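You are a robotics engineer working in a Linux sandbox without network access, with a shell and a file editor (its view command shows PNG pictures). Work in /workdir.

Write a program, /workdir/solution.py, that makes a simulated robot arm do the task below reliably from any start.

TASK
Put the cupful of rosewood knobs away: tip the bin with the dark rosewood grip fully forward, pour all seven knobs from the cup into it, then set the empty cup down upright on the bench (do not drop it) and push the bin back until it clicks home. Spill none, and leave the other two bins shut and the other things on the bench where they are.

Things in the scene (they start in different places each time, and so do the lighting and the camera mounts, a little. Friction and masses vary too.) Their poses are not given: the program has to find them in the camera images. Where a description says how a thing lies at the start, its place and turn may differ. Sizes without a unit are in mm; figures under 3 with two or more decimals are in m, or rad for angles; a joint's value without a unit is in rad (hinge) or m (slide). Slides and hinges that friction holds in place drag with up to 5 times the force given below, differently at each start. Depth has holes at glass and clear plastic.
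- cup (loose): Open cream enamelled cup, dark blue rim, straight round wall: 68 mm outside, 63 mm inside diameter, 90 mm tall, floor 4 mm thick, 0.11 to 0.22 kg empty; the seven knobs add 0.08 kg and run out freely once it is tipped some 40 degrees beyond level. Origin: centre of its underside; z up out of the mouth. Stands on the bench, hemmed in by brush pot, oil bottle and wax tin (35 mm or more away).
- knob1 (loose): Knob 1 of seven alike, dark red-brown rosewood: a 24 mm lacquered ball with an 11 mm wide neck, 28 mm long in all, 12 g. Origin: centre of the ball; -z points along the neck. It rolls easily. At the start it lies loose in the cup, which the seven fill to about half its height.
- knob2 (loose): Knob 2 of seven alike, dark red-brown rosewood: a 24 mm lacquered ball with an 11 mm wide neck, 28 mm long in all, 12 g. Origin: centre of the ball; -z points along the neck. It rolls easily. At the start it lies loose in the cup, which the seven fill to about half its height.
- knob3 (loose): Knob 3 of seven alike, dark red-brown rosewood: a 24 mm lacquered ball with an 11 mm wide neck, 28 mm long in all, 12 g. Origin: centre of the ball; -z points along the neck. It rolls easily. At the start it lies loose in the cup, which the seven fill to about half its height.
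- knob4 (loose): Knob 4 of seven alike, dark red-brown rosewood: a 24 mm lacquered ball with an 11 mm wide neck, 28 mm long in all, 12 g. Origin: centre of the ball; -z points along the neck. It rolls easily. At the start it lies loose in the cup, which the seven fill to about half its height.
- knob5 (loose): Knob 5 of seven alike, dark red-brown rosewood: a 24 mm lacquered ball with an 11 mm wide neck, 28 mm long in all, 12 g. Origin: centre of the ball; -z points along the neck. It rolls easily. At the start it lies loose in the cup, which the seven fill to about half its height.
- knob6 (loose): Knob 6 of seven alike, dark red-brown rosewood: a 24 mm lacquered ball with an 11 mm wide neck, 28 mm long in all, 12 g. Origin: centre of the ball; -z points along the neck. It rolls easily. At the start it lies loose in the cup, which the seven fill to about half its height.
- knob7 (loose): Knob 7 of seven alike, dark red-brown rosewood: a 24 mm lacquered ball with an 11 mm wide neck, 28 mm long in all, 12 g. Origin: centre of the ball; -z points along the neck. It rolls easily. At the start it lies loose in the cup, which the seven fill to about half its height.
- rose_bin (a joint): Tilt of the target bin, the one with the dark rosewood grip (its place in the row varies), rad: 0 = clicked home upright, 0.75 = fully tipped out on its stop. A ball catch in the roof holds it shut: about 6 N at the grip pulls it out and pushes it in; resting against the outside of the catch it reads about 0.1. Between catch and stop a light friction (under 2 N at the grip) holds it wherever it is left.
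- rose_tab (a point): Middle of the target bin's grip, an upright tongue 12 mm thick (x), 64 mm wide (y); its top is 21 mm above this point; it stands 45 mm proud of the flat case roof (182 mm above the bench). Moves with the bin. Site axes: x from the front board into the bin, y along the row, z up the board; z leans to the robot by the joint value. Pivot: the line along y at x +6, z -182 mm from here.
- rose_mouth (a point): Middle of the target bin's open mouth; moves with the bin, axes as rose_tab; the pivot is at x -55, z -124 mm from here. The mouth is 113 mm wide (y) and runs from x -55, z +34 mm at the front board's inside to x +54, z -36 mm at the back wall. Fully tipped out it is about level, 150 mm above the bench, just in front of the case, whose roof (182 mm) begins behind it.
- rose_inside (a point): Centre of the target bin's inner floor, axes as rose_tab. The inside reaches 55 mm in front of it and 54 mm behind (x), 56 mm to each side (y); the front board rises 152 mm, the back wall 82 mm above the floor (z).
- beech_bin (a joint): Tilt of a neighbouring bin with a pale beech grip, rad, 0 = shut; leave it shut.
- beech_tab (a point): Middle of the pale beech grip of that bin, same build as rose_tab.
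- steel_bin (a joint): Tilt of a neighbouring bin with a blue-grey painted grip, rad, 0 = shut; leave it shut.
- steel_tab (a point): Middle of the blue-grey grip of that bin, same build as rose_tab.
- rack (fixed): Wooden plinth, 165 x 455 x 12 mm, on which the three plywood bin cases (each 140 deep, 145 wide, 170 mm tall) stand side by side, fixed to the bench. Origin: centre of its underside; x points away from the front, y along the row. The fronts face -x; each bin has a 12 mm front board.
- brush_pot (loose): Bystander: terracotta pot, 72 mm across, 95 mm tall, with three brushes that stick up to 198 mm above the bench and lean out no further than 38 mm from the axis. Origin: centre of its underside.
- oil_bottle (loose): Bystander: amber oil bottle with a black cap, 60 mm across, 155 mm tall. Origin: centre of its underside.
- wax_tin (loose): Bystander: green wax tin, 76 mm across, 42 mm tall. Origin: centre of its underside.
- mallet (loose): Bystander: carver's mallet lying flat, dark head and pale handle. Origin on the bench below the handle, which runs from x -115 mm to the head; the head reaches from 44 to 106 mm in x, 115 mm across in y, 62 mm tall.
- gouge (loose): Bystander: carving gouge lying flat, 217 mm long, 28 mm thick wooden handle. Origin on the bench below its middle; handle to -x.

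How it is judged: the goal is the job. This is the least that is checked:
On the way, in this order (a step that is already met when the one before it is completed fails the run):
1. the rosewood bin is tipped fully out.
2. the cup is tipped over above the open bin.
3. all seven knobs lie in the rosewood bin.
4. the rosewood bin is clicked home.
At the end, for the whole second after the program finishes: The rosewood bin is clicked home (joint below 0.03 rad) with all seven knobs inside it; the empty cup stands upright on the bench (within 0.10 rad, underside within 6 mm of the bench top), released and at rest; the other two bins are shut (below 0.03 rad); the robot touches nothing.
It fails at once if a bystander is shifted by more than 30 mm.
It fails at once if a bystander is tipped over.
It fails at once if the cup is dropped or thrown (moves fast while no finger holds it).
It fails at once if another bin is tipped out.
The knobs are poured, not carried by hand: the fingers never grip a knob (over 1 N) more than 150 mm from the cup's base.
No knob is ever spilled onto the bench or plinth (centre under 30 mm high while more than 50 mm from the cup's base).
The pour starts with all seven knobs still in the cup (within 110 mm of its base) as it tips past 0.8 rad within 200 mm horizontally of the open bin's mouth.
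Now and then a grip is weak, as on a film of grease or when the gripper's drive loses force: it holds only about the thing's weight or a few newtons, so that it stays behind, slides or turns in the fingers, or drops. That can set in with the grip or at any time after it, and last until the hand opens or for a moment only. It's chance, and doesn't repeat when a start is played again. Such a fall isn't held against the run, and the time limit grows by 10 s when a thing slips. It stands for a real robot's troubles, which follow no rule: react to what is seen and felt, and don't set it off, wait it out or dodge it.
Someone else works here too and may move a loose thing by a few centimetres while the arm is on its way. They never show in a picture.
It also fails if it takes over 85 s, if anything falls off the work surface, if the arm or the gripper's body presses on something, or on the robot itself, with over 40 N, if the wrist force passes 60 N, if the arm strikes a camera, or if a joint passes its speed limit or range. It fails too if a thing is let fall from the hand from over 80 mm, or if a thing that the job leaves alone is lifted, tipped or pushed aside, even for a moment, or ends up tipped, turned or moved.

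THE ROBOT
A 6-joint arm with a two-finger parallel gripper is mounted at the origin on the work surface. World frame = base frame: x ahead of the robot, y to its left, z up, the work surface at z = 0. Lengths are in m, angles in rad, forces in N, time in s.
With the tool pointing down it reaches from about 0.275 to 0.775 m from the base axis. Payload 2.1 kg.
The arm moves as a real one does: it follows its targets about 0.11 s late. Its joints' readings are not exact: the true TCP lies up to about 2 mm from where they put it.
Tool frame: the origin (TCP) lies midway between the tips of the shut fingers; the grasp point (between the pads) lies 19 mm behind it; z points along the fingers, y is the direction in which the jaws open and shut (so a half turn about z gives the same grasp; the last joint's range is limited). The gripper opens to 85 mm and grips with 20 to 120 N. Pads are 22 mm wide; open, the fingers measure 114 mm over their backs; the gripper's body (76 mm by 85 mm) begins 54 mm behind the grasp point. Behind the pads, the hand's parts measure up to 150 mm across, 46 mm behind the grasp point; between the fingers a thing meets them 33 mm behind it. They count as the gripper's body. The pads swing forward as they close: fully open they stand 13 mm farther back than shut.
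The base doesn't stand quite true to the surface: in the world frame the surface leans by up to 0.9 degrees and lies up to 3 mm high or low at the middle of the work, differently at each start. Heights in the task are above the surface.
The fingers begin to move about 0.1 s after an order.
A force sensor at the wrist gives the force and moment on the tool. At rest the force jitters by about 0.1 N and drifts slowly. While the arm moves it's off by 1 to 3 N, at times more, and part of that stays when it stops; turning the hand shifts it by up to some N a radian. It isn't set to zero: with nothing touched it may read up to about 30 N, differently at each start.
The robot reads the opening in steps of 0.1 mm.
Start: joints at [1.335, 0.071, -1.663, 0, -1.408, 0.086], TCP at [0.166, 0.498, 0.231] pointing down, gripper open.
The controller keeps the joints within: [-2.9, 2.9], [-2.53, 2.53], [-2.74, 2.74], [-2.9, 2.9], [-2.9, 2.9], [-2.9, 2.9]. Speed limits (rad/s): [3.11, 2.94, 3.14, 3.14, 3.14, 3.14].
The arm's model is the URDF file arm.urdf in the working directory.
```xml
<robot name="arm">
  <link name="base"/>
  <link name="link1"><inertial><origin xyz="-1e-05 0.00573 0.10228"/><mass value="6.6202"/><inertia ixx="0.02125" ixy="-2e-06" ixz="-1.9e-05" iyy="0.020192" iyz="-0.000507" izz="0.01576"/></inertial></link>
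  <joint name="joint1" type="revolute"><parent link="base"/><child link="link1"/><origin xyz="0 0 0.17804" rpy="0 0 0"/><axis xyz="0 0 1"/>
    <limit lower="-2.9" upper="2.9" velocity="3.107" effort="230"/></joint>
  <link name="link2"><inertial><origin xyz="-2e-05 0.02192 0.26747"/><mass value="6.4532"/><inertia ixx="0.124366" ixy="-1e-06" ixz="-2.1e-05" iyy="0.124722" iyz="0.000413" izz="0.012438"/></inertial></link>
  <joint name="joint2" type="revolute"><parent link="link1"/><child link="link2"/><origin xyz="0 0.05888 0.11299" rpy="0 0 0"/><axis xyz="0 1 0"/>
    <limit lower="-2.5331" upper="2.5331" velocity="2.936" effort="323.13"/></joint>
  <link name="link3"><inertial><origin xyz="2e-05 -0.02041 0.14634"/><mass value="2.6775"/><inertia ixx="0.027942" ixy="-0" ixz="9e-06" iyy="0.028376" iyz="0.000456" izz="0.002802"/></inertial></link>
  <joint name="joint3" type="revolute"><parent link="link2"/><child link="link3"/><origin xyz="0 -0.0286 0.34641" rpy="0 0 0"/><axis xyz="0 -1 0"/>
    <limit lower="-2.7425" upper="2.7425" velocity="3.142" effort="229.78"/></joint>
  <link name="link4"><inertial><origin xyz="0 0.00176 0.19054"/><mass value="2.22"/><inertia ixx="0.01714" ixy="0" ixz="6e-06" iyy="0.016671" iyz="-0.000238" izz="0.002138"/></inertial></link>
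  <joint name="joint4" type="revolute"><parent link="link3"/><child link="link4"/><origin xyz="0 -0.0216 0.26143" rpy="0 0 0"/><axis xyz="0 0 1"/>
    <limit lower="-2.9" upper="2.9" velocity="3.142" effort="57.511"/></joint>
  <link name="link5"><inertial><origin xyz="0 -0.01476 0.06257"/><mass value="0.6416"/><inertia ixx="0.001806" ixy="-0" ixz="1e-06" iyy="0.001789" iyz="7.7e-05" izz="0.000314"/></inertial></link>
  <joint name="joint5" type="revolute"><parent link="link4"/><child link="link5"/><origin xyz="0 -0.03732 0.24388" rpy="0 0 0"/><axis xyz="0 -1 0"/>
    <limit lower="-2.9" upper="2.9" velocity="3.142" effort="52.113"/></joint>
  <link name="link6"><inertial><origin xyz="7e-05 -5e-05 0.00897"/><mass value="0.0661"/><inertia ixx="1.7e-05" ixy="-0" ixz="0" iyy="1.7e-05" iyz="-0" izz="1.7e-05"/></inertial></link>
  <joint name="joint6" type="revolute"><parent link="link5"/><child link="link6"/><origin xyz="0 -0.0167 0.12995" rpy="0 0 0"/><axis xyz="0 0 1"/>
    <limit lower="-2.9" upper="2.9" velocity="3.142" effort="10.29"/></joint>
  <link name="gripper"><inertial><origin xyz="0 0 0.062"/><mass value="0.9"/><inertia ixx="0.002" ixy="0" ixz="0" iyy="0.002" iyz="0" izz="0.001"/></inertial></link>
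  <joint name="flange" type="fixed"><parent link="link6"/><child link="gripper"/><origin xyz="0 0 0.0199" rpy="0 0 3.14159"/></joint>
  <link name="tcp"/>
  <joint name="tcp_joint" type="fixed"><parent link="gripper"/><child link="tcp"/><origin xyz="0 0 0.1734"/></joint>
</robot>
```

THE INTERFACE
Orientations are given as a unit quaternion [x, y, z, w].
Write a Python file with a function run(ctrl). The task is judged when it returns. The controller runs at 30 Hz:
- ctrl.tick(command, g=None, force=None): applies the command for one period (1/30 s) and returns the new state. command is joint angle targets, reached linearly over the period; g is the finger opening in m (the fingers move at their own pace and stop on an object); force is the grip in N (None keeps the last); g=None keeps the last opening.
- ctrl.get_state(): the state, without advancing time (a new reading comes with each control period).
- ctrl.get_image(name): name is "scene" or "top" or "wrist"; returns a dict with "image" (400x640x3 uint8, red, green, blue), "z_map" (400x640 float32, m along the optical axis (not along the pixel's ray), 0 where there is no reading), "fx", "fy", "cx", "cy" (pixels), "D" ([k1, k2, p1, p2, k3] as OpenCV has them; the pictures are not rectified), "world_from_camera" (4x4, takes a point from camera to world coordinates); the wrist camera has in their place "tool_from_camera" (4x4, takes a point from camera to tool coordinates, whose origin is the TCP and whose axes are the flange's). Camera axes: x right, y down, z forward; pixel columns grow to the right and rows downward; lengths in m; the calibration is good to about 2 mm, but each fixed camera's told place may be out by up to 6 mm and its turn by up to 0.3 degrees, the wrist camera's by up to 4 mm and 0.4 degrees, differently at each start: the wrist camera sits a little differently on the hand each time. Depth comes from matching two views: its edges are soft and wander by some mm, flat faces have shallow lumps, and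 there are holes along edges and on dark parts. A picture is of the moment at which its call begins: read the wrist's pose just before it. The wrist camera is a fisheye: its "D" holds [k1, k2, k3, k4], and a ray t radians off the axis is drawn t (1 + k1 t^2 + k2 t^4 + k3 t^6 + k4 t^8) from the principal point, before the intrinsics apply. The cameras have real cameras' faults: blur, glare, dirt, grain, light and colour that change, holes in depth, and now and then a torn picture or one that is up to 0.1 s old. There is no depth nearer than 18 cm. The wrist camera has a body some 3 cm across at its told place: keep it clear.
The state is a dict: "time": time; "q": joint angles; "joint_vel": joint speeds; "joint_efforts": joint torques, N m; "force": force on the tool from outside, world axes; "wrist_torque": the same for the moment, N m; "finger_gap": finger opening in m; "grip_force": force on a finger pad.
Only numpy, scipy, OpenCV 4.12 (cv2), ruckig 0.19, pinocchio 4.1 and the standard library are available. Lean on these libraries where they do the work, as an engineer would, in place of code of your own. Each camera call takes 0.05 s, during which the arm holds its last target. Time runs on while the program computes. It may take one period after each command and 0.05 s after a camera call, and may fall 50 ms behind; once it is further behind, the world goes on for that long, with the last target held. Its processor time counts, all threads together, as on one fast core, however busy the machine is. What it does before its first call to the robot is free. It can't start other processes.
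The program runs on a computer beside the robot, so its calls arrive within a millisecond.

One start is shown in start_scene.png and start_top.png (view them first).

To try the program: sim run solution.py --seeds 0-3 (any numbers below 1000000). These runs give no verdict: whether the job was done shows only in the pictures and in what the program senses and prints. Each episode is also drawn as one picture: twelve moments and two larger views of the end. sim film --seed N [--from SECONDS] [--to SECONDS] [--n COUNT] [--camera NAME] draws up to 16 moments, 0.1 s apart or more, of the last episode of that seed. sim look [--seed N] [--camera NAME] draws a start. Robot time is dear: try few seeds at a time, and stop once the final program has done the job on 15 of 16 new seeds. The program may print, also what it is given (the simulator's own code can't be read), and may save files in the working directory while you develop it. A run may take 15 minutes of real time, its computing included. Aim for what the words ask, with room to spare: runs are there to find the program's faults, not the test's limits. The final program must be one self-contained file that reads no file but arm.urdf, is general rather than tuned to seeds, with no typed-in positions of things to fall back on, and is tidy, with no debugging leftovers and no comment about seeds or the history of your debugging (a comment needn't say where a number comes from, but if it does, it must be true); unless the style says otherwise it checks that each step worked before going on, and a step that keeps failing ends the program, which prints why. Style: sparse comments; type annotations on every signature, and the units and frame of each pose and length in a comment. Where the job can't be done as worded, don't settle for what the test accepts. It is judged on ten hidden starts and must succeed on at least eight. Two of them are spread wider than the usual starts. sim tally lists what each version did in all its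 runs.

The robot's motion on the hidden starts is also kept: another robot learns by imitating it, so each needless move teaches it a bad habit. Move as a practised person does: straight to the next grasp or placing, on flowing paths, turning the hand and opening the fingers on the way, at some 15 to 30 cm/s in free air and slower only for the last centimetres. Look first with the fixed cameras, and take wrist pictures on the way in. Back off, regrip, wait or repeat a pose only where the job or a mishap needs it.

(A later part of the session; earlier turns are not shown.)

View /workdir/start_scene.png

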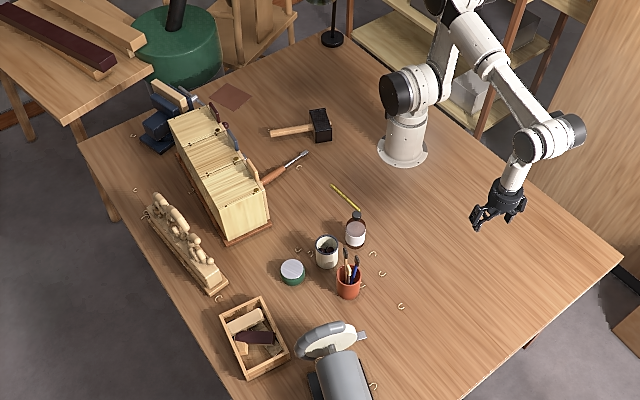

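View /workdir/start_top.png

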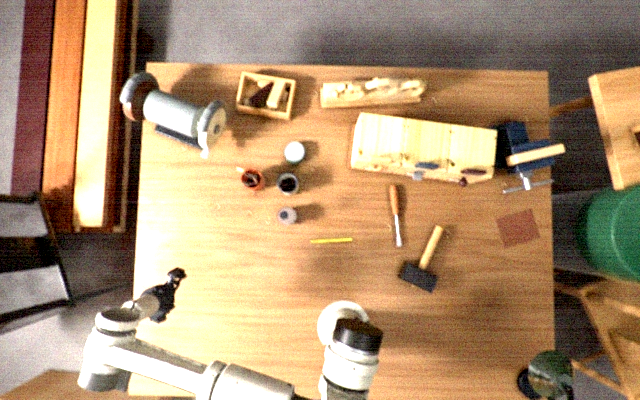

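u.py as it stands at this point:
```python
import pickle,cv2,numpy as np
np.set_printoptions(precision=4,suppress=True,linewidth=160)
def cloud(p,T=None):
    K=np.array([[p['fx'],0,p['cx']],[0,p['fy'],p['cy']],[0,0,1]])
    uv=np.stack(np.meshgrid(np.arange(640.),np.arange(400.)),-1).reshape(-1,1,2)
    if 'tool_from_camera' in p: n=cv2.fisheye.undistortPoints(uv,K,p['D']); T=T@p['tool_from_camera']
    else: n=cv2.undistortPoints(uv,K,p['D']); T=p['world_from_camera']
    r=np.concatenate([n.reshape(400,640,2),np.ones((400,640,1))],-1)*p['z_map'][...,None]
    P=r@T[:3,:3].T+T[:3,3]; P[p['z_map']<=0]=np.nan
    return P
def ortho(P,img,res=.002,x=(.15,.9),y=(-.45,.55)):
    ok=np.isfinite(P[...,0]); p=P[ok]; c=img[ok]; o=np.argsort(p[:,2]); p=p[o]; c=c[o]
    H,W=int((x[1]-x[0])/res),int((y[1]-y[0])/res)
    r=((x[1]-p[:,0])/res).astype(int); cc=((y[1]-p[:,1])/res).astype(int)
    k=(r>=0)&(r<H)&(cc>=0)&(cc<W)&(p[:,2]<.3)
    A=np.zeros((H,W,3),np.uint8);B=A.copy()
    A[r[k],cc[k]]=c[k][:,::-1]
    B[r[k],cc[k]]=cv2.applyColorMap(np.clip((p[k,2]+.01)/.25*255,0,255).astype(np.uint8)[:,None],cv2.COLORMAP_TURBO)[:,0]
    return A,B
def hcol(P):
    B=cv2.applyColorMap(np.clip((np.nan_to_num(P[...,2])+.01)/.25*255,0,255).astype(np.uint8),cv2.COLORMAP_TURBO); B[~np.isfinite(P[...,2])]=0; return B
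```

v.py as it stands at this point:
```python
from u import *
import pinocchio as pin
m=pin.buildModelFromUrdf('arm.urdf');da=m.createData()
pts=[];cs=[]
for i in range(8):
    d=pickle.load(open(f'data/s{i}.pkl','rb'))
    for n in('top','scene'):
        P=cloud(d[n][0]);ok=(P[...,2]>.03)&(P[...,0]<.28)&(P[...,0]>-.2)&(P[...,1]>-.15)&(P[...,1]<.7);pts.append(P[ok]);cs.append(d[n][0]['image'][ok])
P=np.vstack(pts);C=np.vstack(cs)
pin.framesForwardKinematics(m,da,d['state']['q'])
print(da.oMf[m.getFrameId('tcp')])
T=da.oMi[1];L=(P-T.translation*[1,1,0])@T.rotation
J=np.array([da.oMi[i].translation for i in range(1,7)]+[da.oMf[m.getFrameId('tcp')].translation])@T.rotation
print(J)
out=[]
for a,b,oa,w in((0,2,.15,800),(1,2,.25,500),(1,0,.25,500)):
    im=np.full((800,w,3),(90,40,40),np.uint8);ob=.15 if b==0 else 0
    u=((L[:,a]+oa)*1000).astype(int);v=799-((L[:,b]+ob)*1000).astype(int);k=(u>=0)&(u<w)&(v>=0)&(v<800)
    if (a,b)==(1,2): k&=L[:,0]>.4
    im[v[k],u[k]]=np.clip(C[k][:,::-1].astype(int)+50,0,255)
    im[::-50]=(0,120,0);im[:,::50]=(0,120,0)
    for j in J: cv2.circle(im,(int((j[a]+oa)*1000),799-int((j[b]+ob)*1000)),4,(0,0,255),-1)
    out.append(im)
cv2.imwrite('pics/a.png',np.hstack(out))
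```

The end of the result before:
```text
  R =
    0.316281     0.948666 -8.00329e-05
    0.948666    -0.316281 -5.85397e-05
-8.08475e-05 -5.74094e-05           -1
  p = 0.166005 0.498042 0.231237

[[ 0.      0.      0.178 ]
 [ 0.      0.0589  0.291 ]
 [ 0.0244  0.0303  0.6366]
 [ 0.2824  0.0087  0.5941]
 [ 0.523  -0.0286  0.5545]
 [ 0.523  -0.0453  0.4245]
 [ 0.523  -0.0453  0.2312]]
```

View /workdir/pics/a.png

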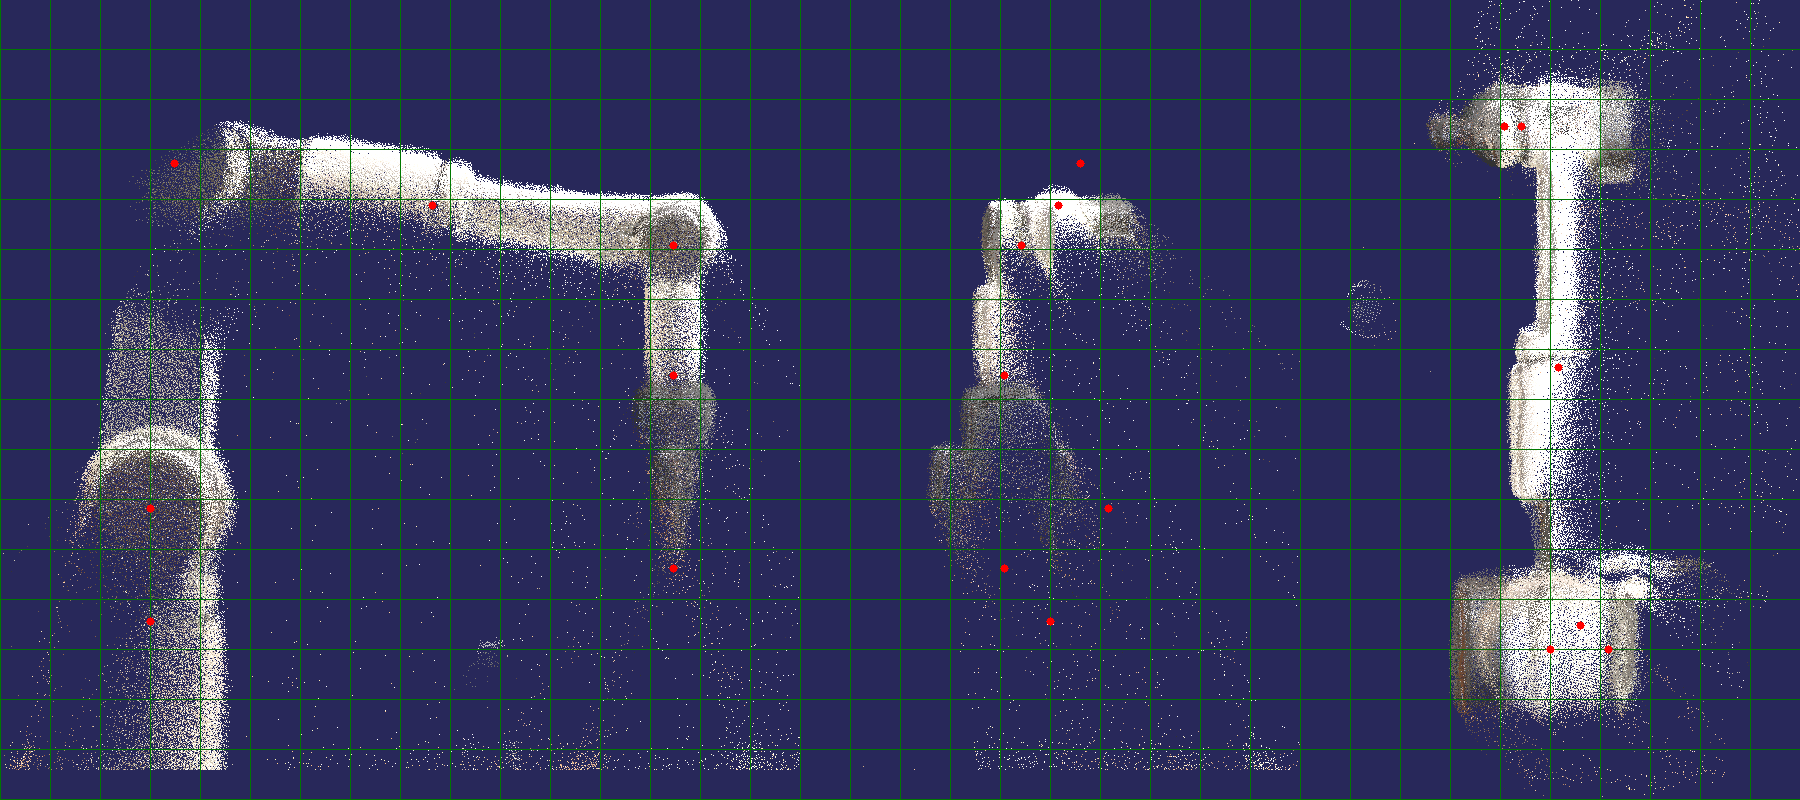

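```bash
cd /workdir; cat > v.py <<'E'
from u import *
out=[]
for i in range(8):
    d=pickle.load(open(f'data/s{i}.pkl','rb'));row=[]
    for n in('top','scene'):
        p=dict(d[n][0]);p['z_map']=np.median([q['z_map'] for q in d[n]],0)
        P=cloud(p);Q=P[::3,::3].reshape(-1,3);Q=Q[(np.abs(Q[:,2])<.03)&(Q[:,0]>.1)&(np.hypot(Q[:,0],Q[:,1])<.8)]
        A=np.c_[Q[:,:2],np.ones(len(Q))];k=np.ones(len(Q),bool)
        for t in(.012,.006,.005):
            c=np.linalg.lstsq(A[k],Q[k,2],rcond=None)[0];k=abs(A@c-Q[:,2])<t
        P[...,2]-=P[...,0]*c[0]+P[...,1]*c[1]+c[2]
        m=(abs(P[...,2]-.182)<.012).astype(np.uint8);m=cv2.morphologyEx(m,cv2.MORPH_CLOSE,np.ones((5,5)));m[~(np.hypot(P[...,0],P[...,1])<.95)]=0
        _,l,s,_=cv2.connectedComponentsWithStats(m);R=P[(l==1+s[1:,4].argmax())&(abs(P[...,2]-.182)<.008)]
        r=cv2.minAreaRect((R[:,:2]*1000).astype(np.float32))
        print(i,n,c,(A@c-Q[:,2])[k].std().round(4),np.median(R[:,2]).round(4),np.round(np.r_[r[0],r[1],r[2]],1), np.nanstd(np.clip(d[n][0]['z_map']-d[n][1]['z_map'],-.01,.01)[200:260,280:340]))
        row.append(ortho(P,p['image'],.004)[1])
    out.append(np.hstack(row))
cv2.imwrite('pics/a.png',cv2.resize(np.vstack([np.hstack(out[i:i+2]) for i in range(0,8,2)]),None,fx=2,fy=2,interpolation=0))
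E
python3 v.py
```

View /workdir/pics/a.png

```text
0 top [-0.0014  0.0095  0.0042] 0.002 0.1818 [705.6 -59.7 428.6 156.1  79.3] 0.0038148358
0 scene [-0.0036  0.0121  0.0101] 0.0025 0.1808 [694.1 -55.6 433.4 150.9  78.6] 0.0057916823
1 top [-0.0138  0.0043  0.0028] 0.002 0.1818 [ 552.8 -129.9  155.2  429.6    9.9] 0.004162612
1 scene [-0.0109  0.0021 -0.0066] 0.0025 0.1816 [ 557.1 -138.   162.2  440.3   10.5] 0.0060346634
2 top [ 0.006   0.0107 -0.0032] 0.002 0.1821 [639.4 -50.3 428.9 153.8  80.7] 0.0039113713
2 scene [ 0.0031  0.0149 -0.006 ] 0.0025 0.1803 [629.3 -40.1 437.8 155.9  80.6] 0.006075314
3 top [ 0.0144  0.0006 -0.0041] 0.002 0.1815 [ 569.2 -172.6  155.   428.9    1.8] 0.0038400136
3 scene [ 0.0163  0.0019 -0.0133] 0.0025 0.1823 [ 574.  -167.4  159.9  441.2    1.1] 0.0062686126
4 top [-0.0108 -0.003   0.0039] 0.0021 0.1817 [559.9 -94.3 430.6 151.2  79.6] 0.0039944295
4 scene [-0.0103 -0.001   0.0117] 0.0025 0.1815 [563.8 -92.5 443.3 159.4  78.4] 0.005853995
5 top [ 0.0002  0.0132 -0.0053] 0.0021 0.1815 [651.3 -12.  429.8 154.6  85.7] 0.0038403815
5 scene [-0.0025  0.0105  0.003 ] 0.0025 0.1807 [655.7 -14.5 441.2 153.   84.7] 0.0058951704
6 top [-0.01   -0.0019  0.0034] 0.002 0.1823 [ 574.3 -142.6  432.2  155.    87.5] 0.0039722845
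6 scene [-0.0084  0.0021  0.0087] 0.0025 0.1815 [ 581.7 -136.7  436.2  160.    88.1] 0.005974468
7 top [ 0.0105  0.011  -0.0051] 0.002 0.1816 [ 617.8 -138.   428.   152.8   83.5] 0.0038561309
7 scene [0.0048 0.0125 0.0018] 0.0024 0.1804 [ 613.9 -129.2  433.9  153.8   83.6] 0.0060738074
```

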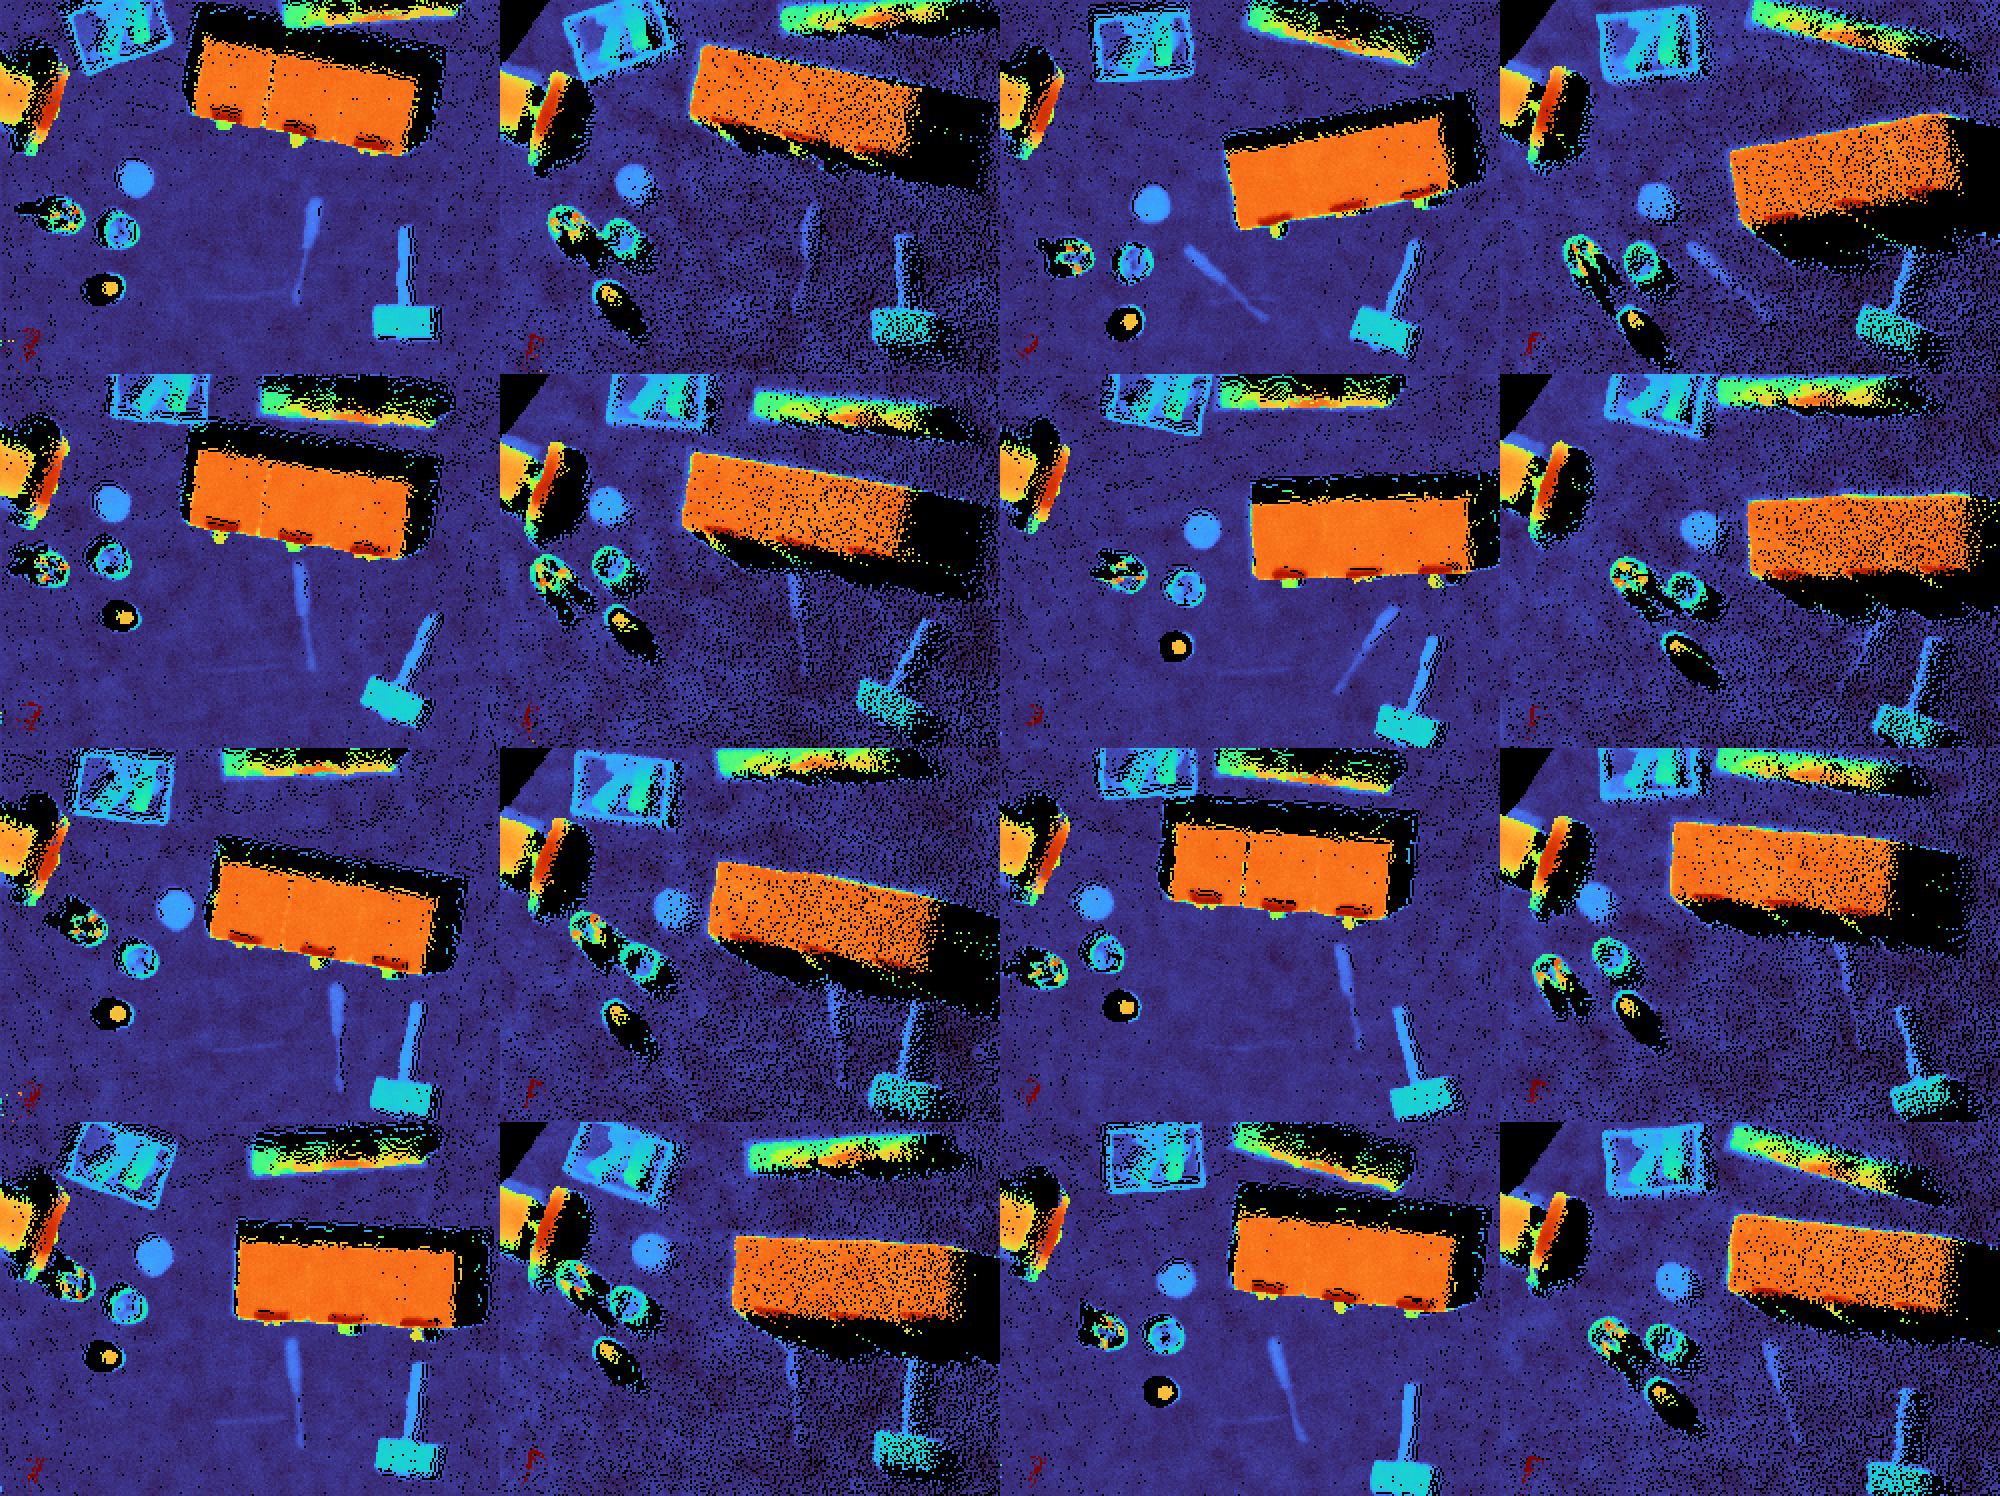

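```bash
cd /workdir; mkdir -p src; cat > src/a_core.py <<'E'
"""Tip out the rosewood bin, pour the cup of knobs into it, put the cup back and shut the bin.

Lengths are in m, angles in rad, forces in N, times in s. Poses are 4x4 matrices in the
world frame unless a comment names another frame. Heights are above the bench.
Bin frame: origin in the middle of the bin's pivot line, x into the case, y along the row.
Cup frame: origin in the middle of the underside, z out of the mouth, x away from the hand.
"""
from __future__ import annotations

from dataclasses import dataclass
from typing import Any, Callable, Sequence

import cv2
import numpy as np
import pinocchio as pin
from ruckig import InputParameter, OutputParameter, Ruckig
from scipy import ndimage, optimize, signal

cv2.setNumThreads(1)
Array = np.ndarray
Vector = Sequence[float] | np.ndarray

PERIOD = 1 / 30
PICTURE_TIME = 0.05
UP = np.array([0.0, 0.0, 1.0])

# Rack: m; heights above the bench, radii along the front board from the pivot.
ROOF_HEIGHT, PIVOT_HEIGHT, TAB_HEIGHT = 0.182, 0.024, 0.227
CASE_DEPTH, CASE_WIDTH, BIN_PITCH = 0.140, 0.145, 0.146
BOARD, TAB_WIDTH = 0.012, 0.064
TAB_RADIUS, HOOK_RADIUS = 0.203, 0.180
FULL_TILT = 0.75
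MOUTH_X = -0.056  # m, bin frame: middle of the opening in front of the roof

CUP_RADIUS, CUP_HEIGHT = 0.034, 0.090  # m
CARRY_TILT, POUR_TILT = np.radians(40), np.radians(132)

OPEN_GAP, HOOK_GAP = 0.085, 0.056  # m between the pads
HOOK_SETBACK = 0.004  # m, tool z: how far the finger tips stand behind the TCP at HOOK_GAP
GRASP_DEPTH = 0.019  # m, tool z: grasp point behind the TCP

FREE_SPEED, NEAR_SPEED, TOUCH_SPEED = 0.28, 0.11, 0.02  # m/s
TURN_SPEED, JOINT_SPEED = 1.3, 1.7  # rad/s
SAFE_GAP, EASY_GAP = 0.004, 0.022  # m of clearance: the least accepted, and all that is wanted

# Radial height profiles: (inner radius, outer radius, lowest, highest), m.
CUP_PROFILE = ((0, 0.018, 0.012, 0.068), (0.026, 0.035, 0.05, 0.105), (0.048, 0.060, -1, 0.015))
BOTTLE_PROFILE = ((0, 0.013, 0.14, 0.17), (0.020, 0.040, -1, 0.13), (0.044, 0.060, -1, 0.015))
POT_PROFILE = ((0, 0.036, 0.11, 0.22), (0.028, 0.038, 0.05, 0.22), (0.046, 0.058, -1, 0.02))

# Collision spheres: x, y, z, radius, m; in the tool frame, link 4's frame and the cup frame.
HAND_SPHERES = np.array(
    [(0, side * y, z, r) for side in (-1, 1) for y, z, r in (
        (0.046, -0.024, 0.013), (0.046, -0.044, 0.014), (0.052, -0.066, 0.018),
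        (0.055, -0.086, 0.020), (0.053, -0.108, 0.020))]
    + [(0, 0, -0.115, 0.046), (0, 0, -0.155, 0.046), (0.067, -0.008, -0.143, 0.026)]
    + [(0, 0, z, 0.038) for z in (-0.195, -0.235, -0.275)] + [(0, 0, -0.323, 0.050)])
FOREARM_SPHERES = np.array([(0, y, 0.244, 0.060) for y in (-0.04, 0.0, 0.045)]
                           + [(0, 0.01, z, 0.048) for z in (0.06, 0.12, 0.18)])
CUP_SPHERES = np.array([(0.029 * np.cos(a), 0.029 * np.sin(a), z, 0.007)
                        for a in np.arange(10) * np.pi / 5 for z in (0.005, 0.045, 0.085)])


class StepFailed(Exception):
    """A step of the job cannot be completed."""


# ---------------------------------------------------------------- geometry

def turn(axis: int, angle: float) -> Array:
    return pose_of(pin.exp3(np.eye(3)[axis] * angle), (0, 0, 0))


def shift(vector: Vector) -> Array:
    return pose_of(np.eye(3), vector)


def pose_of(rotation: Array, position: Vector) -> Array:
    pose = np.eye(4)
    pose[:3, :3], pose[:3, 3] = rotation, position
    return pose


def apply(pose: Array, points: Vector) -> Array:
    return np.asarray(points) @ pose[:3, :3].T + pose[:3, 3]


def place_spheres(poses: Array, spheres: Array) -> Array:
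    """World centres (m) of the spheres at each pose: (poses, spheres, 3)."""
    return spheres[:, :3] @ poses[:, :3, :3].transpose(0, 2, 1) + poses[:, None, :3, 3]


def line(start: Array, end: Array, count: int = 5) -> list[Array]:
    twist = pin.log3(start[:3, :3].T @ end[:3, :3])
    return [pose_of(start[:3, :3] @ pin.exp3(s * twist), (1 - s) * start[:3, 3] + s * end[:3, 3])
            for s in np.linspace(0, 1, count + 1)[1:]]


def curve(start: Array, leave: Array, arrive: Array, end: Array, hold: float = 0.0) -> list[Array]:
    """Bezier path with handles leave and arrive (m, world); it turns after the share hold."""
    twist = pin.log3(start[:3, :3].T @ end[:3, :3])
    s = np.linspace(0, 1, 25)[1:, None]
    a, b = start[:3, 3], end[:3, 3]
    points = ((1 - s) ** 3 * a + 3 * s * (1 - s) ** 2 * (a + leave)
              + 3 * s ** 2 * (1 - s) * (b + arrive) + s ** 3 * b)
    share = np.clip((s[:, 0] - hold) / (1 - hold), 0, 1)
    share = (share + share ** 2 * (3 - 2 * share)) / 2
    return [pose_of(start[:3, :3] @ pin.exp3(w * twist), p) for w, p in zip(share, points)]


class Arm:
    """Kinematics, kept to the elbow-up, wrist-down branch and clear of the joint limits."""

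    LOW = np.array([-2.8, -1.2, -2.66, -2.8, -2.3, -2.82])
    HIGH = np.array([2.8, 1.7, -0.25, 2.8, -0.2, 2.82])

    def __init__(self) -> None:
        self.model = pin.buildModelFromUrdf("arm.urdf")
        self.data = self.model.createData()
        self.tcp = self.model.getFrameId("tcp")

    def forward(self, q: Array) -> Array:
        pin.framesForwardKinematics(self.model, self.data, q)
        return self.data.oMf[self.tcp].homogeneous

    def forearm(self, q: Array) -> Array:
        pin.forwardKinematics(self.model, self.data, q)
        return self.data.oMi[4].homogeneous

    def inverse(self, pose: Array, q: Array) -> Array | None:
        goal = pin.SE3(pose)
        for _ in range(25):
            jacobian = pin.computeFrameJacobian(self.model, self.data, q, self.tcp)
            now = pin.updateFramePlacement(self.model, self.data, self.tcp)
            error = pin.log6(now.actInv(goal)).vector
            if error @ error < 1e-10:
                return q
            step = np.linalg.solve(jacobian.T @ jacobian + 1e-6 * np.eye(6), jacobian.T @ error)
            q = q + step * min(1.0, 0.5 / np.abs(step).max())
        return None

    def solve(self, poses: Sequence[Array], q: Array) -> Array | None:
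        joints = []
        for pose in poses:
            q = self.inverse(pose, q)
            if q is None or (q < self.LOW).any() or (q > self.HIGH).any():
                return None
            joints.append(q)
        return np.array(joints)


# ---------------------------------------------------------------- pictures

class View:
    """One picture and the pose of its camera."""

    def __init__(self, picture: dict[str, Any], tool: Array | None = None) -> None:
        self.image, self.depth = picture["image"], picture["z_map"]
        self.tool = tool
        self.pose = np.asarray(picture["world_from_camera"] if tool is None
                               else tool @ picture["tool_from_camera"])
        self.matrix = np.array([[picture["fx"], 0, picture["cx"]],
                                [0, picture["fy"], picture["cy"]], [0, 0, 1]])
        self.distortion = np.asarray(picture["D"], float)

    def cloud(self, stride: int = 1) -> Array:
        """World points (m) of the pixels that have depth."""
        depth = self.depth[::stride, ::stride]
        rows, cols = np.nonzero(depth > 0)
        if not len(rows):
            return np.empty((0, 3))
        pixels = np.c_[cols, rows][:, None] * float(stride)
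        lens = cv2 if self.tool is None else cv2.fisheye
        rays = lens.undistortPoints(pixels, self.matrix, self.distortion)[:, 0]
        return apply(self.pose, np.c_[rays, np.ones(len(rays))] * depth[rows, cols, None])

    def project(self, points: Array) -> Array:
        """Pixels (column, row) of world points (m)."""
        local = apply(np.linalg.inv(self.pose), points.reshape(-1, 3))[:, None]
        lens = cv2 if self.tool is None else cv2.fisheye
        pixels = lens.projectPoints(local, np.zeros(3), np.zeros(3), self.matrix, self.distortion)
        return pixels[0].reshape(*points.shape[:-1], 2)

    def colours(self, points: Array) -> Array:
        pixels = self.project(points).astype(np.float32)[None]
        return cv2.remap(self.image, pixels, None, cv2.INTER_LINEAR)[0].astype(float)


def fit_plane(points: Array) -> Array:
    """Coefficients of z = a x + b y + c (m, world) for the bulk of the points."""
    design = np.c_[points[:, :2], np.ones(len(points))]
    plane = np.array([0, 0, np.median(points[:, 2])])
    for tolerance in (0.02, 0.008, 0.005):
        near = np.abs(design @ plane - points[:, 2]) < tolerance
        plane = np.linalg.lstsq(design[near], points[near, 2], rcond=None)[0]
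    return plane


def plane_z(plane: Array, points: Array) -> Array:
    return points[..., :2] @ plane[:2] + plane[2]


class HeightMap:
    """Heights (m above the bench) on a grid over the arm's reach, in world x and y."""

    CELL = 0.004  # m
    CORNER = np.array([-0.1, -0.75])  # m, world
    SHAPE = (275, 375)
    XY = CORNER + CELL * (np.moveaxis(np.indices(SHAPE), 0, -1) + 0.5)
    UNSEEN = -2.0

    def __init__(self, points: Array) -> None:
        self.heights = np.full(self.SHAPE, self.UNSEEN)
        np.maximum.at(self.heights, self.cells(points), points[:, 2])

    @classmethod
    def cells(cls, points: Array) -> tuple[Array, Array]:
        index = ((points[..., :2] - cls.CORNER) / cls.CELL).astype(int)
        return index[..., 0].clip(0, cls.SHAPE[0] - 1), index[..., 1].clip(0, cls.SHAPE[1] - 1)

    @classmethod
    def disc(cls, centre: Array, radius: float) -> Array:
        return np.hypot(cls.XY[..., 0] - centre[0], cls.XY[..., 1] - centre[1]) < radius

    def find(self, profile: Sequence[Vector], allowed: Array) -> tuple[Array, float]:
        """Centre (m, world x and y) and score (0 to 1) of the best match of a round thing."""
        radius = self.CELL * np.hypot(*(np.indices((33, 33)) - 16))
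        seen = (self.heights > self.UNSEEN).astype(np.float32)
        score = allowed.astype(np.float32)
        for inner, outer, low, high in profile:
            ring = ((radius >= inner) & (radius <= outer)).astype(np.float32)
            fits = ((self.heights > low) & (self.heights < high)).astype(np.float32)
            score *= cv2.filter2D(fits, -1, ring) / np.maximum(
                cv2.filter2D(seen, -1, ring), 0.4 * ring.sum())
        score = cv2.GaussianBlur(score, (0, 0), 1.0)
        peak = self.XY[np.unravel_index(score.argmax(), self.SHAPE)]
        near = self.disc(peak, 0.012)
        weights = np.maximum(score[near] - 0.6 * score.max(), 1e-9)
        return np.average(self.XY[near], 0, weights), float(score.max())


def find_rack(points: Array) -> Array:
    """Bin frame of the middle bin, from points whose z is the height above the bench."""
    roof = points[np.abs(points[:, 2] - ROOF_HEIGHT) < 0.008]
    mask = (HeightMap(roof).heights > 0).astype(np.uint8)
    mask = cv2.morphologyEx(mask, cv2.MORPH_CLOSE, np.ones((5, 5)))
    mask = cv2.morphologyEx(mask, cv2.MORPH_OPEN, np.ones((7, 7)))
    count, labels, stats, _ = cv2.connectedComponentsWithStats(mask)
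    if count < 2:
        raise StepFailed("the rack is not in view")
    roof = roof[labels[HeightMap.cells(roof)] == 1 + stats[1:, cv2.CC_STAT_AREA].argmax()]
    centre, size, degrees = cv2.minAreaRect(roof[:, :2].astype(np.float32))
    if abs(max(size) - 3 * BIN_PITCH) > 0.04:
        raise StepFailed("the rack's roof does not have the size expected")
    yaw = np.radians(degrees) + (np.pi / 2 if size[0] > size[1] else 0)
    if np.dot((np.cos(yaw), np.sin(yaw)), centre) < 0:
        yaw += np.pi
    frame = shift((*centre, 0)) @ turn(2, yaw)
    tabs = apply(np.linalg.inv(frame), points[np.abs(points[:, 2] - TAB_HEIGHT) < 0.018])
    tabs = tabs[(np.abs(tabs[:, 0] + CASE_DEPTH / 2) < 0.025) & (np.abs(tabs[:, 1]) < 0.2)]
    if len(tabs) < 30:
        raise StepFailed("the bins' grips are not in view")
    slope, front = np.polyfit(tabs[:, 1], tabs[:, 0], 1)
    return frame @ shift((front + BOARD / 2, 0, PIVOT_HEIGHT)) @ turn(2, -np.arctan(slope))


def find_rosewood(views: Sequence[View], rack: Array) -> int:
    """Place in the row (-1, 0 or 1, along y) of the grip that is dark and red, not blue."""
    across = np.linspace(-0.022, 0.022, 12)
    colours = np.array([np.median(np.vstack([view.colours(apply(rack, [
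        (-0.7 * BOARD, slot * BIN_PITCH + y, TAB_RADIUS - 0.003) for y in across]))
        for view in views]), 0) for slot in (-1, 0, 1)])
    dark = np.argsort(colours[:, :2].sum(1))[:2]
    redness = (colours[dark, 0] - colours[dark, 2]) / (colours[dark].sum(1) + 30)
    return int(dark[redness.argmax()]) - 1


class Bench:
    """What stands where, as the top camera sees it, and the clearance that this leaves."""

    LEVELS = np.arange(0.022, 0.27, 0.01)  # m above the bench

    def __init__(self, views: Sequence[View], hand: Array) -> None:
        points = np.vstack([view.cloud() for view in views])
        reach = np.hypot(points[:, 0], points[:, 1])
        points = points[(reach > 0.17) & (reach < 0.98) & (points[:, 0] > -0.09)
                        & (np.abs(points[:, 1]) < 0.74) & (np.abs(points[:, 2] - 0.12) < 0.16)]
        points = points[np.linalg.norm(points - hand, axis=1) > 0.1]
        self.plane = fit_plane(points[np.abs(points[:, 2]) < 0.035][::11])
        points[:, 2] -= plane_z(self.plane, points)
        rack = find_rack(points)
        rack[2, 3] += plane_z(self.plane, rack[:3, 3])
        self.slot = find_rosewood(views, rack)
        self.bin = rack @ shift((0, self.slot * BIN_PITCH, 0))

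        chart = HeightMap(points)
        allowed = HeightMap.disc(np.zeros(2), 0.85)
        found = []
        for name, profile, least in (("cup", CUP_PROFILE, 0.25),
                                     ("oil bottle", BOTTLE_PROFILE, 0.2),
                                     ("brush pot", POT_PROFILE, 0.04)):
            centre, score = chart.find(profile, allowed)
            if score < least:
                raise StepFailed(f"the {name} is not in view")
            allowed &= ~HeightMap.disc(centre, 0.06)
            found.append(centre)
        cup, bottle, pot = found
        self.cup = np.r_[cup, plane_z(self.plane, cup)]  # m, world: middle of the underside
        self.clutter = cv2.medianBlur(chart.heights.clip(0).astype(np.float32), 3)
        self.clutter[HeightMap.disc(cup, 0.052) | HeightMap.disc(pot, 0.055)] = 0
        for centre, radius, height in ((bottle, 0.031, 0.125), (bottle, 0.018, 0.157),
                                       (pot, 0.039, 0.2)):
            self.clutter[HeightMap.disc(centre, radius)] = height
        self.error = np.zeros(3)  # m, world: true place less the place in this map
        self.distances = self.distance_layers(self.with_open_bin())

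    def with_open_bin(self) -> Array:
        x, y = np.moveaxis((HeightMap.XY - self.bin[:2, 3]) @ self.bin[:2, :2], -1, 0)
        row = np.abs(y + self.slot * BIN_PITCH)
        heights = self.clutter.copy()
        heights[(x > -0.05) & (x < 0.02) & (np.abs(y) < CASE_WIDTH / 2)] = 0
        heights[(x > -BOARD) & (x < CASE_DEPTH) & (row < 1.5 * BIN_PITCH)] = ROOF_HEIGHT
        on_tab = np.minimum(row, np.abs(row - BIN_PITCH)) < TAB_WIDTH / 2
        heights[(x > -BOARD) & (x < 0) & on_tab] = TAB_HEIGHT
        mouth = (x > -0.125) & (x < 0) & (np.abs(y) < 0.068)
        heights[mouth] = 0.160 + 0.15 * x[mouth]
        heights[(x > -0.15) & (x < -0.118) & (np.abs(y) < TAB_WIDTH / 2)] = 0.172
        return heights

    def distance_layers(self, heights: Array) -> Array:
        """For each level, the horizontal distance (m) to what is about that high or higher."""
        layers = [cv2.distanceTransform((heights < level - 0.007).astype(np.uint8), cv2.DIST_L2, 5)
                  for level in self.LEVELS]
        return (np.stack(layers, -1).clip(0.5, 500) - 0.5) * HeightMap.CELL

    def clearance(self, poses: Array, spheres: Array) -> Array:
        """For each pose, the gap (m) between the spheres and the things or the robot's base."""
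        centres = place_spheres(poses, spheres)
        to_base = np.hypot(centres[..., 0], centres[..., 1]) - 0.14
        centres = centres - self.error
        above = (centres[..., 2] - plane_z(self.plane, centres))[..., None] - self.LEVELS
        squares = self.distances[HeightMap.cells(centres)] ** 2 + above.clip(0) ** 2
        return (np.minimum(np.sqrt(squares.min(-1)), to_base) - spheres[:, 3]).min(-1)

E
cat > src/c_plan.py <<'E'

# ---------------------------------------------------------------- planning

Leg = tuple[Sequence[Array], float]  # tool poses, and the TCP's speed along them (m/s)


@dataclass
class Grasp:
    cup: Array  # pose of the cup on the bench
    hold: Array  # pose of the tool in the cup frame
    back: Array  # m, world: from the grasp to the start of the straight approach
    q: Array
    cost: float

    @property
    def tool(self) -> Array:
        return self.cup @ self.hold


@dataclass
class Pour:
    cups: Array  # poses of the cup from CARRY_TILT to POUR_TILT
    cost: float


def crowding(gap: Array | float) -> Array:
    """Cost of passing at a clearance (m)."""
    return np.where(gap < SAFE_GAP, np.inf, 8 * np.clip(1 - gap / EASY_GAP, 0, 1) ** 2)


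def hold_pose(pitch: float) -> Array:
    """Tool in the cup frame, leaning by pitch from upright, camera on top, rim clear of the palm."""
    below_rim = min(0.035, 0.016 / np.cos(pitch))
    return (shift((0, 0, CUP_HEIGHT - below_rim)) @ turn(1, -pitch) @ turn(0, np.pi)
            @ shift((0, 0, GRASP_DEPTH)))


def hook_pose(bin_frame: Array, tilt: float, pulling: bool, slack: float = 0.0) -> Array:
    """Tool upright astride the grip, with the working pad slack (m) short of touching it."""
    if pulling:
        contact, beside, overlap = (0, 0, HOOK_RADIUS), slack - HOOK_GAP / 2, 0.0
    else:
        contact, beside, overlap = (-BOARD, 0, TAB_RADIUS), HOOK_GAP / 2 - slack, 0.014
    tcp = apply(turn(1, -tilt), contact) + (beside, 0, -overlap - HOOK_SETBACK)
    return bin_frame @ shift(tcp) @ turn(2, np.pi / 2) @ turn(0, np.pi)


def pour_poses(bin_frame: Array, heading: float, lift: float, tilts: Array) -> Array:
    """Cup tipping about its lip towards heading (bin frame), lift (m) above the lowest path."""
    poses = []
    for tilt in tilts:
        past_level = max(0.0, tilt - np.pi / 2)
        lip = (-0.030 + 0.010 * past_level, 0, 0.178 - PIVOT_HEIGHT + lift
               + CUP_HEIGHT * max(0.0, np.cos(tilt)))
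        poses.append(shift(lip) @ turn(1, tilt) @ shift((-CUP_RADIUS, 0, -CUP_HEIGHT)))
    return bin_frame @ shift((MOUTH_X, 0, 0)) @ turn(2, heading) @ np.array(poses)


class Planner:
    def __init__(self, arm: Arm, bench: Bench) -> None:
        self.arm, self.bench = arm, bench

    def check(self, tools: Sequence[Array], q: Array,
              hold: Array | None = None) -> tuple[float, Array | None]:
        """Least clearance (m) along the tool poses, and the joint angles that reach them."""
        tools = np.asarray(tools)
        joints = self.arm.solve(tools, q)
        if joints is None:
            return -np.inf, None
        forearms = np.array([self.arm.forearm(row) for row in joints])
        gap = min(self.bench.clearance(tools, HAND_SPHERES).min(),
                  self.bench.clearance(forearms, FOREARM_SPHERES).min())
        if hold is not None:
            gap = min(gap, self.bench.clearance(tools @ np.linalg.inv(hold), CUP_SPHERES).min())
        return float(gap), joints

    def transit(self, start: Array, leave: Array, arrive: Array, end: Array, q: Array,
                hold: Array | None = None) -> list[Array]:
        """The lowest curve between two tool poses that is about as clear as its ends."""
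        ends = min(self.check([pose], q, hold)[0] for pose in (start, end))
        wanted = np.clip(ends - 0.002, SAFE_GAP, EASY_GAP) if np.isfinite(ends) else EASY_GAP
        best_gap, best = -np.inf, []
        for first, last in ((0, 0), (0.05, 0), (0, 0.05), (0.1, 0.03), (0.05, 0.1), (0.18, 0.05),
                            (0.1, 0.2), (0.28, 0.1), (0.3, 0.3)):
            path = curve(start, leave + first * UP, arrive + last * UP, end,
                         0.0 if hold is None else 0.15)
            gap = self.check(path, q, hold)[0]
            if gap >= wanted:
                return path
            if gap > best_gap + 0.002:
                best_gap, best = gap, path
        if best_gap < min(SAFE_GAP, ends - 0.002) or not best:
            raise StepFailed("there is no clear path for the arm")
        return best

    def grasp(self, cup: Array, pitch: float, q: Array) -> Grasp | None:
        """The best side from which to take the cup, standing at cup (m, world), at this pitch."""
        hold, best = hold_pose(pitch), None
        slope = min(pitch, np.radians(42))
        for yaw in np.radians(np.arange(0, 360, 6)):
            pose = shift(cup) @ turn(2, yaw)
            back = pose[:3, :3] @ (-np.sin(slope), 0, np.cos(slope)) * 0.085
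            tools = np.array([shift(offset) @ pose @ hold for offset in (
                back, 0.6 * back, 0.3 * back, 0.05 * UP, np.zeros(3))])
            if self.bench.clearance(tools, HAND_SPHERES).min() < SAFE_GAP:
                continue
            gap, joints = self.check(tools, q)
            if joints is None:
                continue
            cost = (crowding(gap) - 20 * min(gap, 0.035) + 0.3 * np.abs(joints[-1] - q).max()
                    + 4 * max(0.0, joints[:, 4].max() + 0.6))
            if cost < (best.cost if best else np.inf):
                best = Grasp(pose, hold, back, joints[-1], float(cost))
        return best

    def pours(self, bin_frame: Array, hold: Array, q: Array) -> list[Pour]:
        """Ways to pour with the cup held so, best first: low, along the row, with little travel."""
        coarse = np.array([CARRY_TILT, 1.2, np.pi / 2, 1.95, POUR_TILT])
        options = []
        for heading in np.radians([side * a for side in (1, -1) for a in range(45, 166, 15)]):
            for lift in (0.0, 0.012, 0.024, 0.04):
                cups = pour_poses(bin_frame, heading, lift, coarse)
                for spin in np.radians([0, -20, 20, -40, 40, -60, 60]):
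                    tools = cups @ turn(2, spin) @ hold
                    style = 50 * lift + 0.5 * spin ** 2 + 0.8 * np.cos(heading) ** 2
                    floor = style + crowding(self.bench.clearance(tools, HAND_SPHERES).min())
                    if np.isfinite(floor):
                        options.append((float(floor), style, heading, lift, spin, tools))
        ranked = []
        for floor, style, heading, lift, spin, tools in sorted(options, key=lambda o: o[0]):
            if len(ranked) >= 4 and floor + 1.0 > min(ranked)[0]:
                break
            gap, joints = self.check(tools, q)
            if gap >= SAFE_GAP:
                travel = np.abs(np.diff(np.vstack([q, joints]), axis=0)).max(1).sum()
                ranked.append((float(style + crowding(gap) + 0.5 * travel), heading, lift, spin))
        tilts = np.linspace(CARRY_TILT, POUR_TILT, 24)
        return [Pour(pour_poses(bin_frame, heading, lift, tilts) @ turn(2, spin), cost)
                for cost, heading, lift, spin in sorted(ranked)[:6]]

    def carry(self, start: Array, pour: Pour, hold: Array, q: Array) -> list[Array]:
        """Tool path that lifts the cup from the tool pose start to the beginning of the pour."""
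        end = pour.cups[0] @ hold
        towards = (start[:3, 3] - end[:3, 3]) * (0.3, 0.3, 0)
        path = self.transit(start, 0.7 * max(end[2, 3] - start[2, 3], 0.03) * UP,
                            towards + 0.02 * UP, end, q, hold)
        if self.arm.solve([*path, *(pour.cups @ hold)], q) is None:
            raise StepFailed("the pour is out of the arm's reach")
        return path

    def job(self, cup: Array, bin_frame: Array, q: Array) -> tuple[Grasp, Pour]:
        """A grasp and a pour that suit each other."""
        plans = []
        for pitch in np.radians([58, 50, 66, 42, 34]):
            grasp = self.grasp(cup, pitch, q)
            if grasp:
                plans += [(grasp.cost + pour.cost, grasp, pour)
                          for pour in self.pours(bin_frame, grasp.hold, grasp.q)]
            if any(plan[0] < 2.5 for plan in plans):
                break
        for _, grasp, pour in sorted(plans, key=lambda plan: plan[0]):
            try:
                self.carry(shift(0.03 * UP) @ grasp.tool, pour, grasp.hold, grasp.q)
            except StepFailed:
                continue
            return grasp, pour
        raise StepFailed("there is no room to take the cup and pour it")

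E
cat src/a_core.py src/c_plan.py > core.py
cat > tp.py <<'E'
import pickle,time,sys,core as S,numpy as np
from core import *
np.set_printoptions(precision=2,suppress=True,linewidth=200)
arm=Arm();fr=S.find_rosewood
of=HeightMap.find
sc=[]
def f(s,p,a):
    r=of(s,p,a);sc.append(round(r[1],2));return r
HeightMap.find=f
for i in range(8):
  d=pickle.load(open(f'data/s{i}.pkl','rb'))
  for slot in (None,-1,0,1):
    S.find_rosewood=fr if slot is None else (lambda v,r:slot)
    q=d['state']['q'];t=time.process_time();sc.clear()
    b=Bench([View(p) for p in d['top'][:2]],arm.forward(q)[:3,3]);t1=time.process_time()
    if slot is None: print(i,'slot',b.slot,b.bin[:3,3]*1000,np.degrees(np.arctan2(b.bin[1,0],b.bin[0,0])).round(1),b.cup*1000,sc,round(t1-t,2));continue
    P=Planner(arm,b);q=arm.solve(line(arm.forward(q),hook_pose(b.bin,.75,True),10),q)[-1]
    try: g,p=P.job(b.cup,b.bin,q)
    except StepFailed as e: print('   ',slot,e);continue
    t2=time.process_time()
    c=np.linalg.inv(b.bin)@p.cups[-1];gap,J=P.check(p.cups@g.hold,g.q)
    print('   ',slot,'pitch %.0f yaw %.0f gap %.0f cost %.1f| head %.0f spin %.0f z %.0f gap %.0f cost %.1f t %.2f'%(np.degrees(np.arccos(-g.hold[2,2])),np.degrees(np.arctan2(g.cup[1,0],g.cup[0,0])),P.check([g.tool],g.q)[0]*1e3,g.cost,np.degrees(np.arctan2(c[1,2],c[0,2])),np.degrees(np.arctan2(c[2,1],-c[2,0])),c[2,3]*1e3-239.5,gap*1e3,p.cost,t2-t1),g.q,J[-1])
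E
OMP_NUM_THREADS=1 OPENBLAS_NUM_THREADS=1 python3 tp.py
```

```text
0 slot 0 [642.74 -47.55  26.92] -10.8 [437.58 310.15   6.55] [0.67, 0.95, 0.41] 0.21
Traceback (most recent call last):
  File "/workdir/tp.py", line 17, in <module>
    P=Planner(arm,b);q=arm.solve(line(arm.forward(q),hook_pose(b.bin,.75,True),10),q)[-1]
                       ~~~~~~~~~~~~~~~~~~~~~~~~~~~~~~~~~~~~~~~~~~~~~~~~~~~~~~~~~~~~~~^^^^
TypeError: 'NoneType' object is not subscriptable
```

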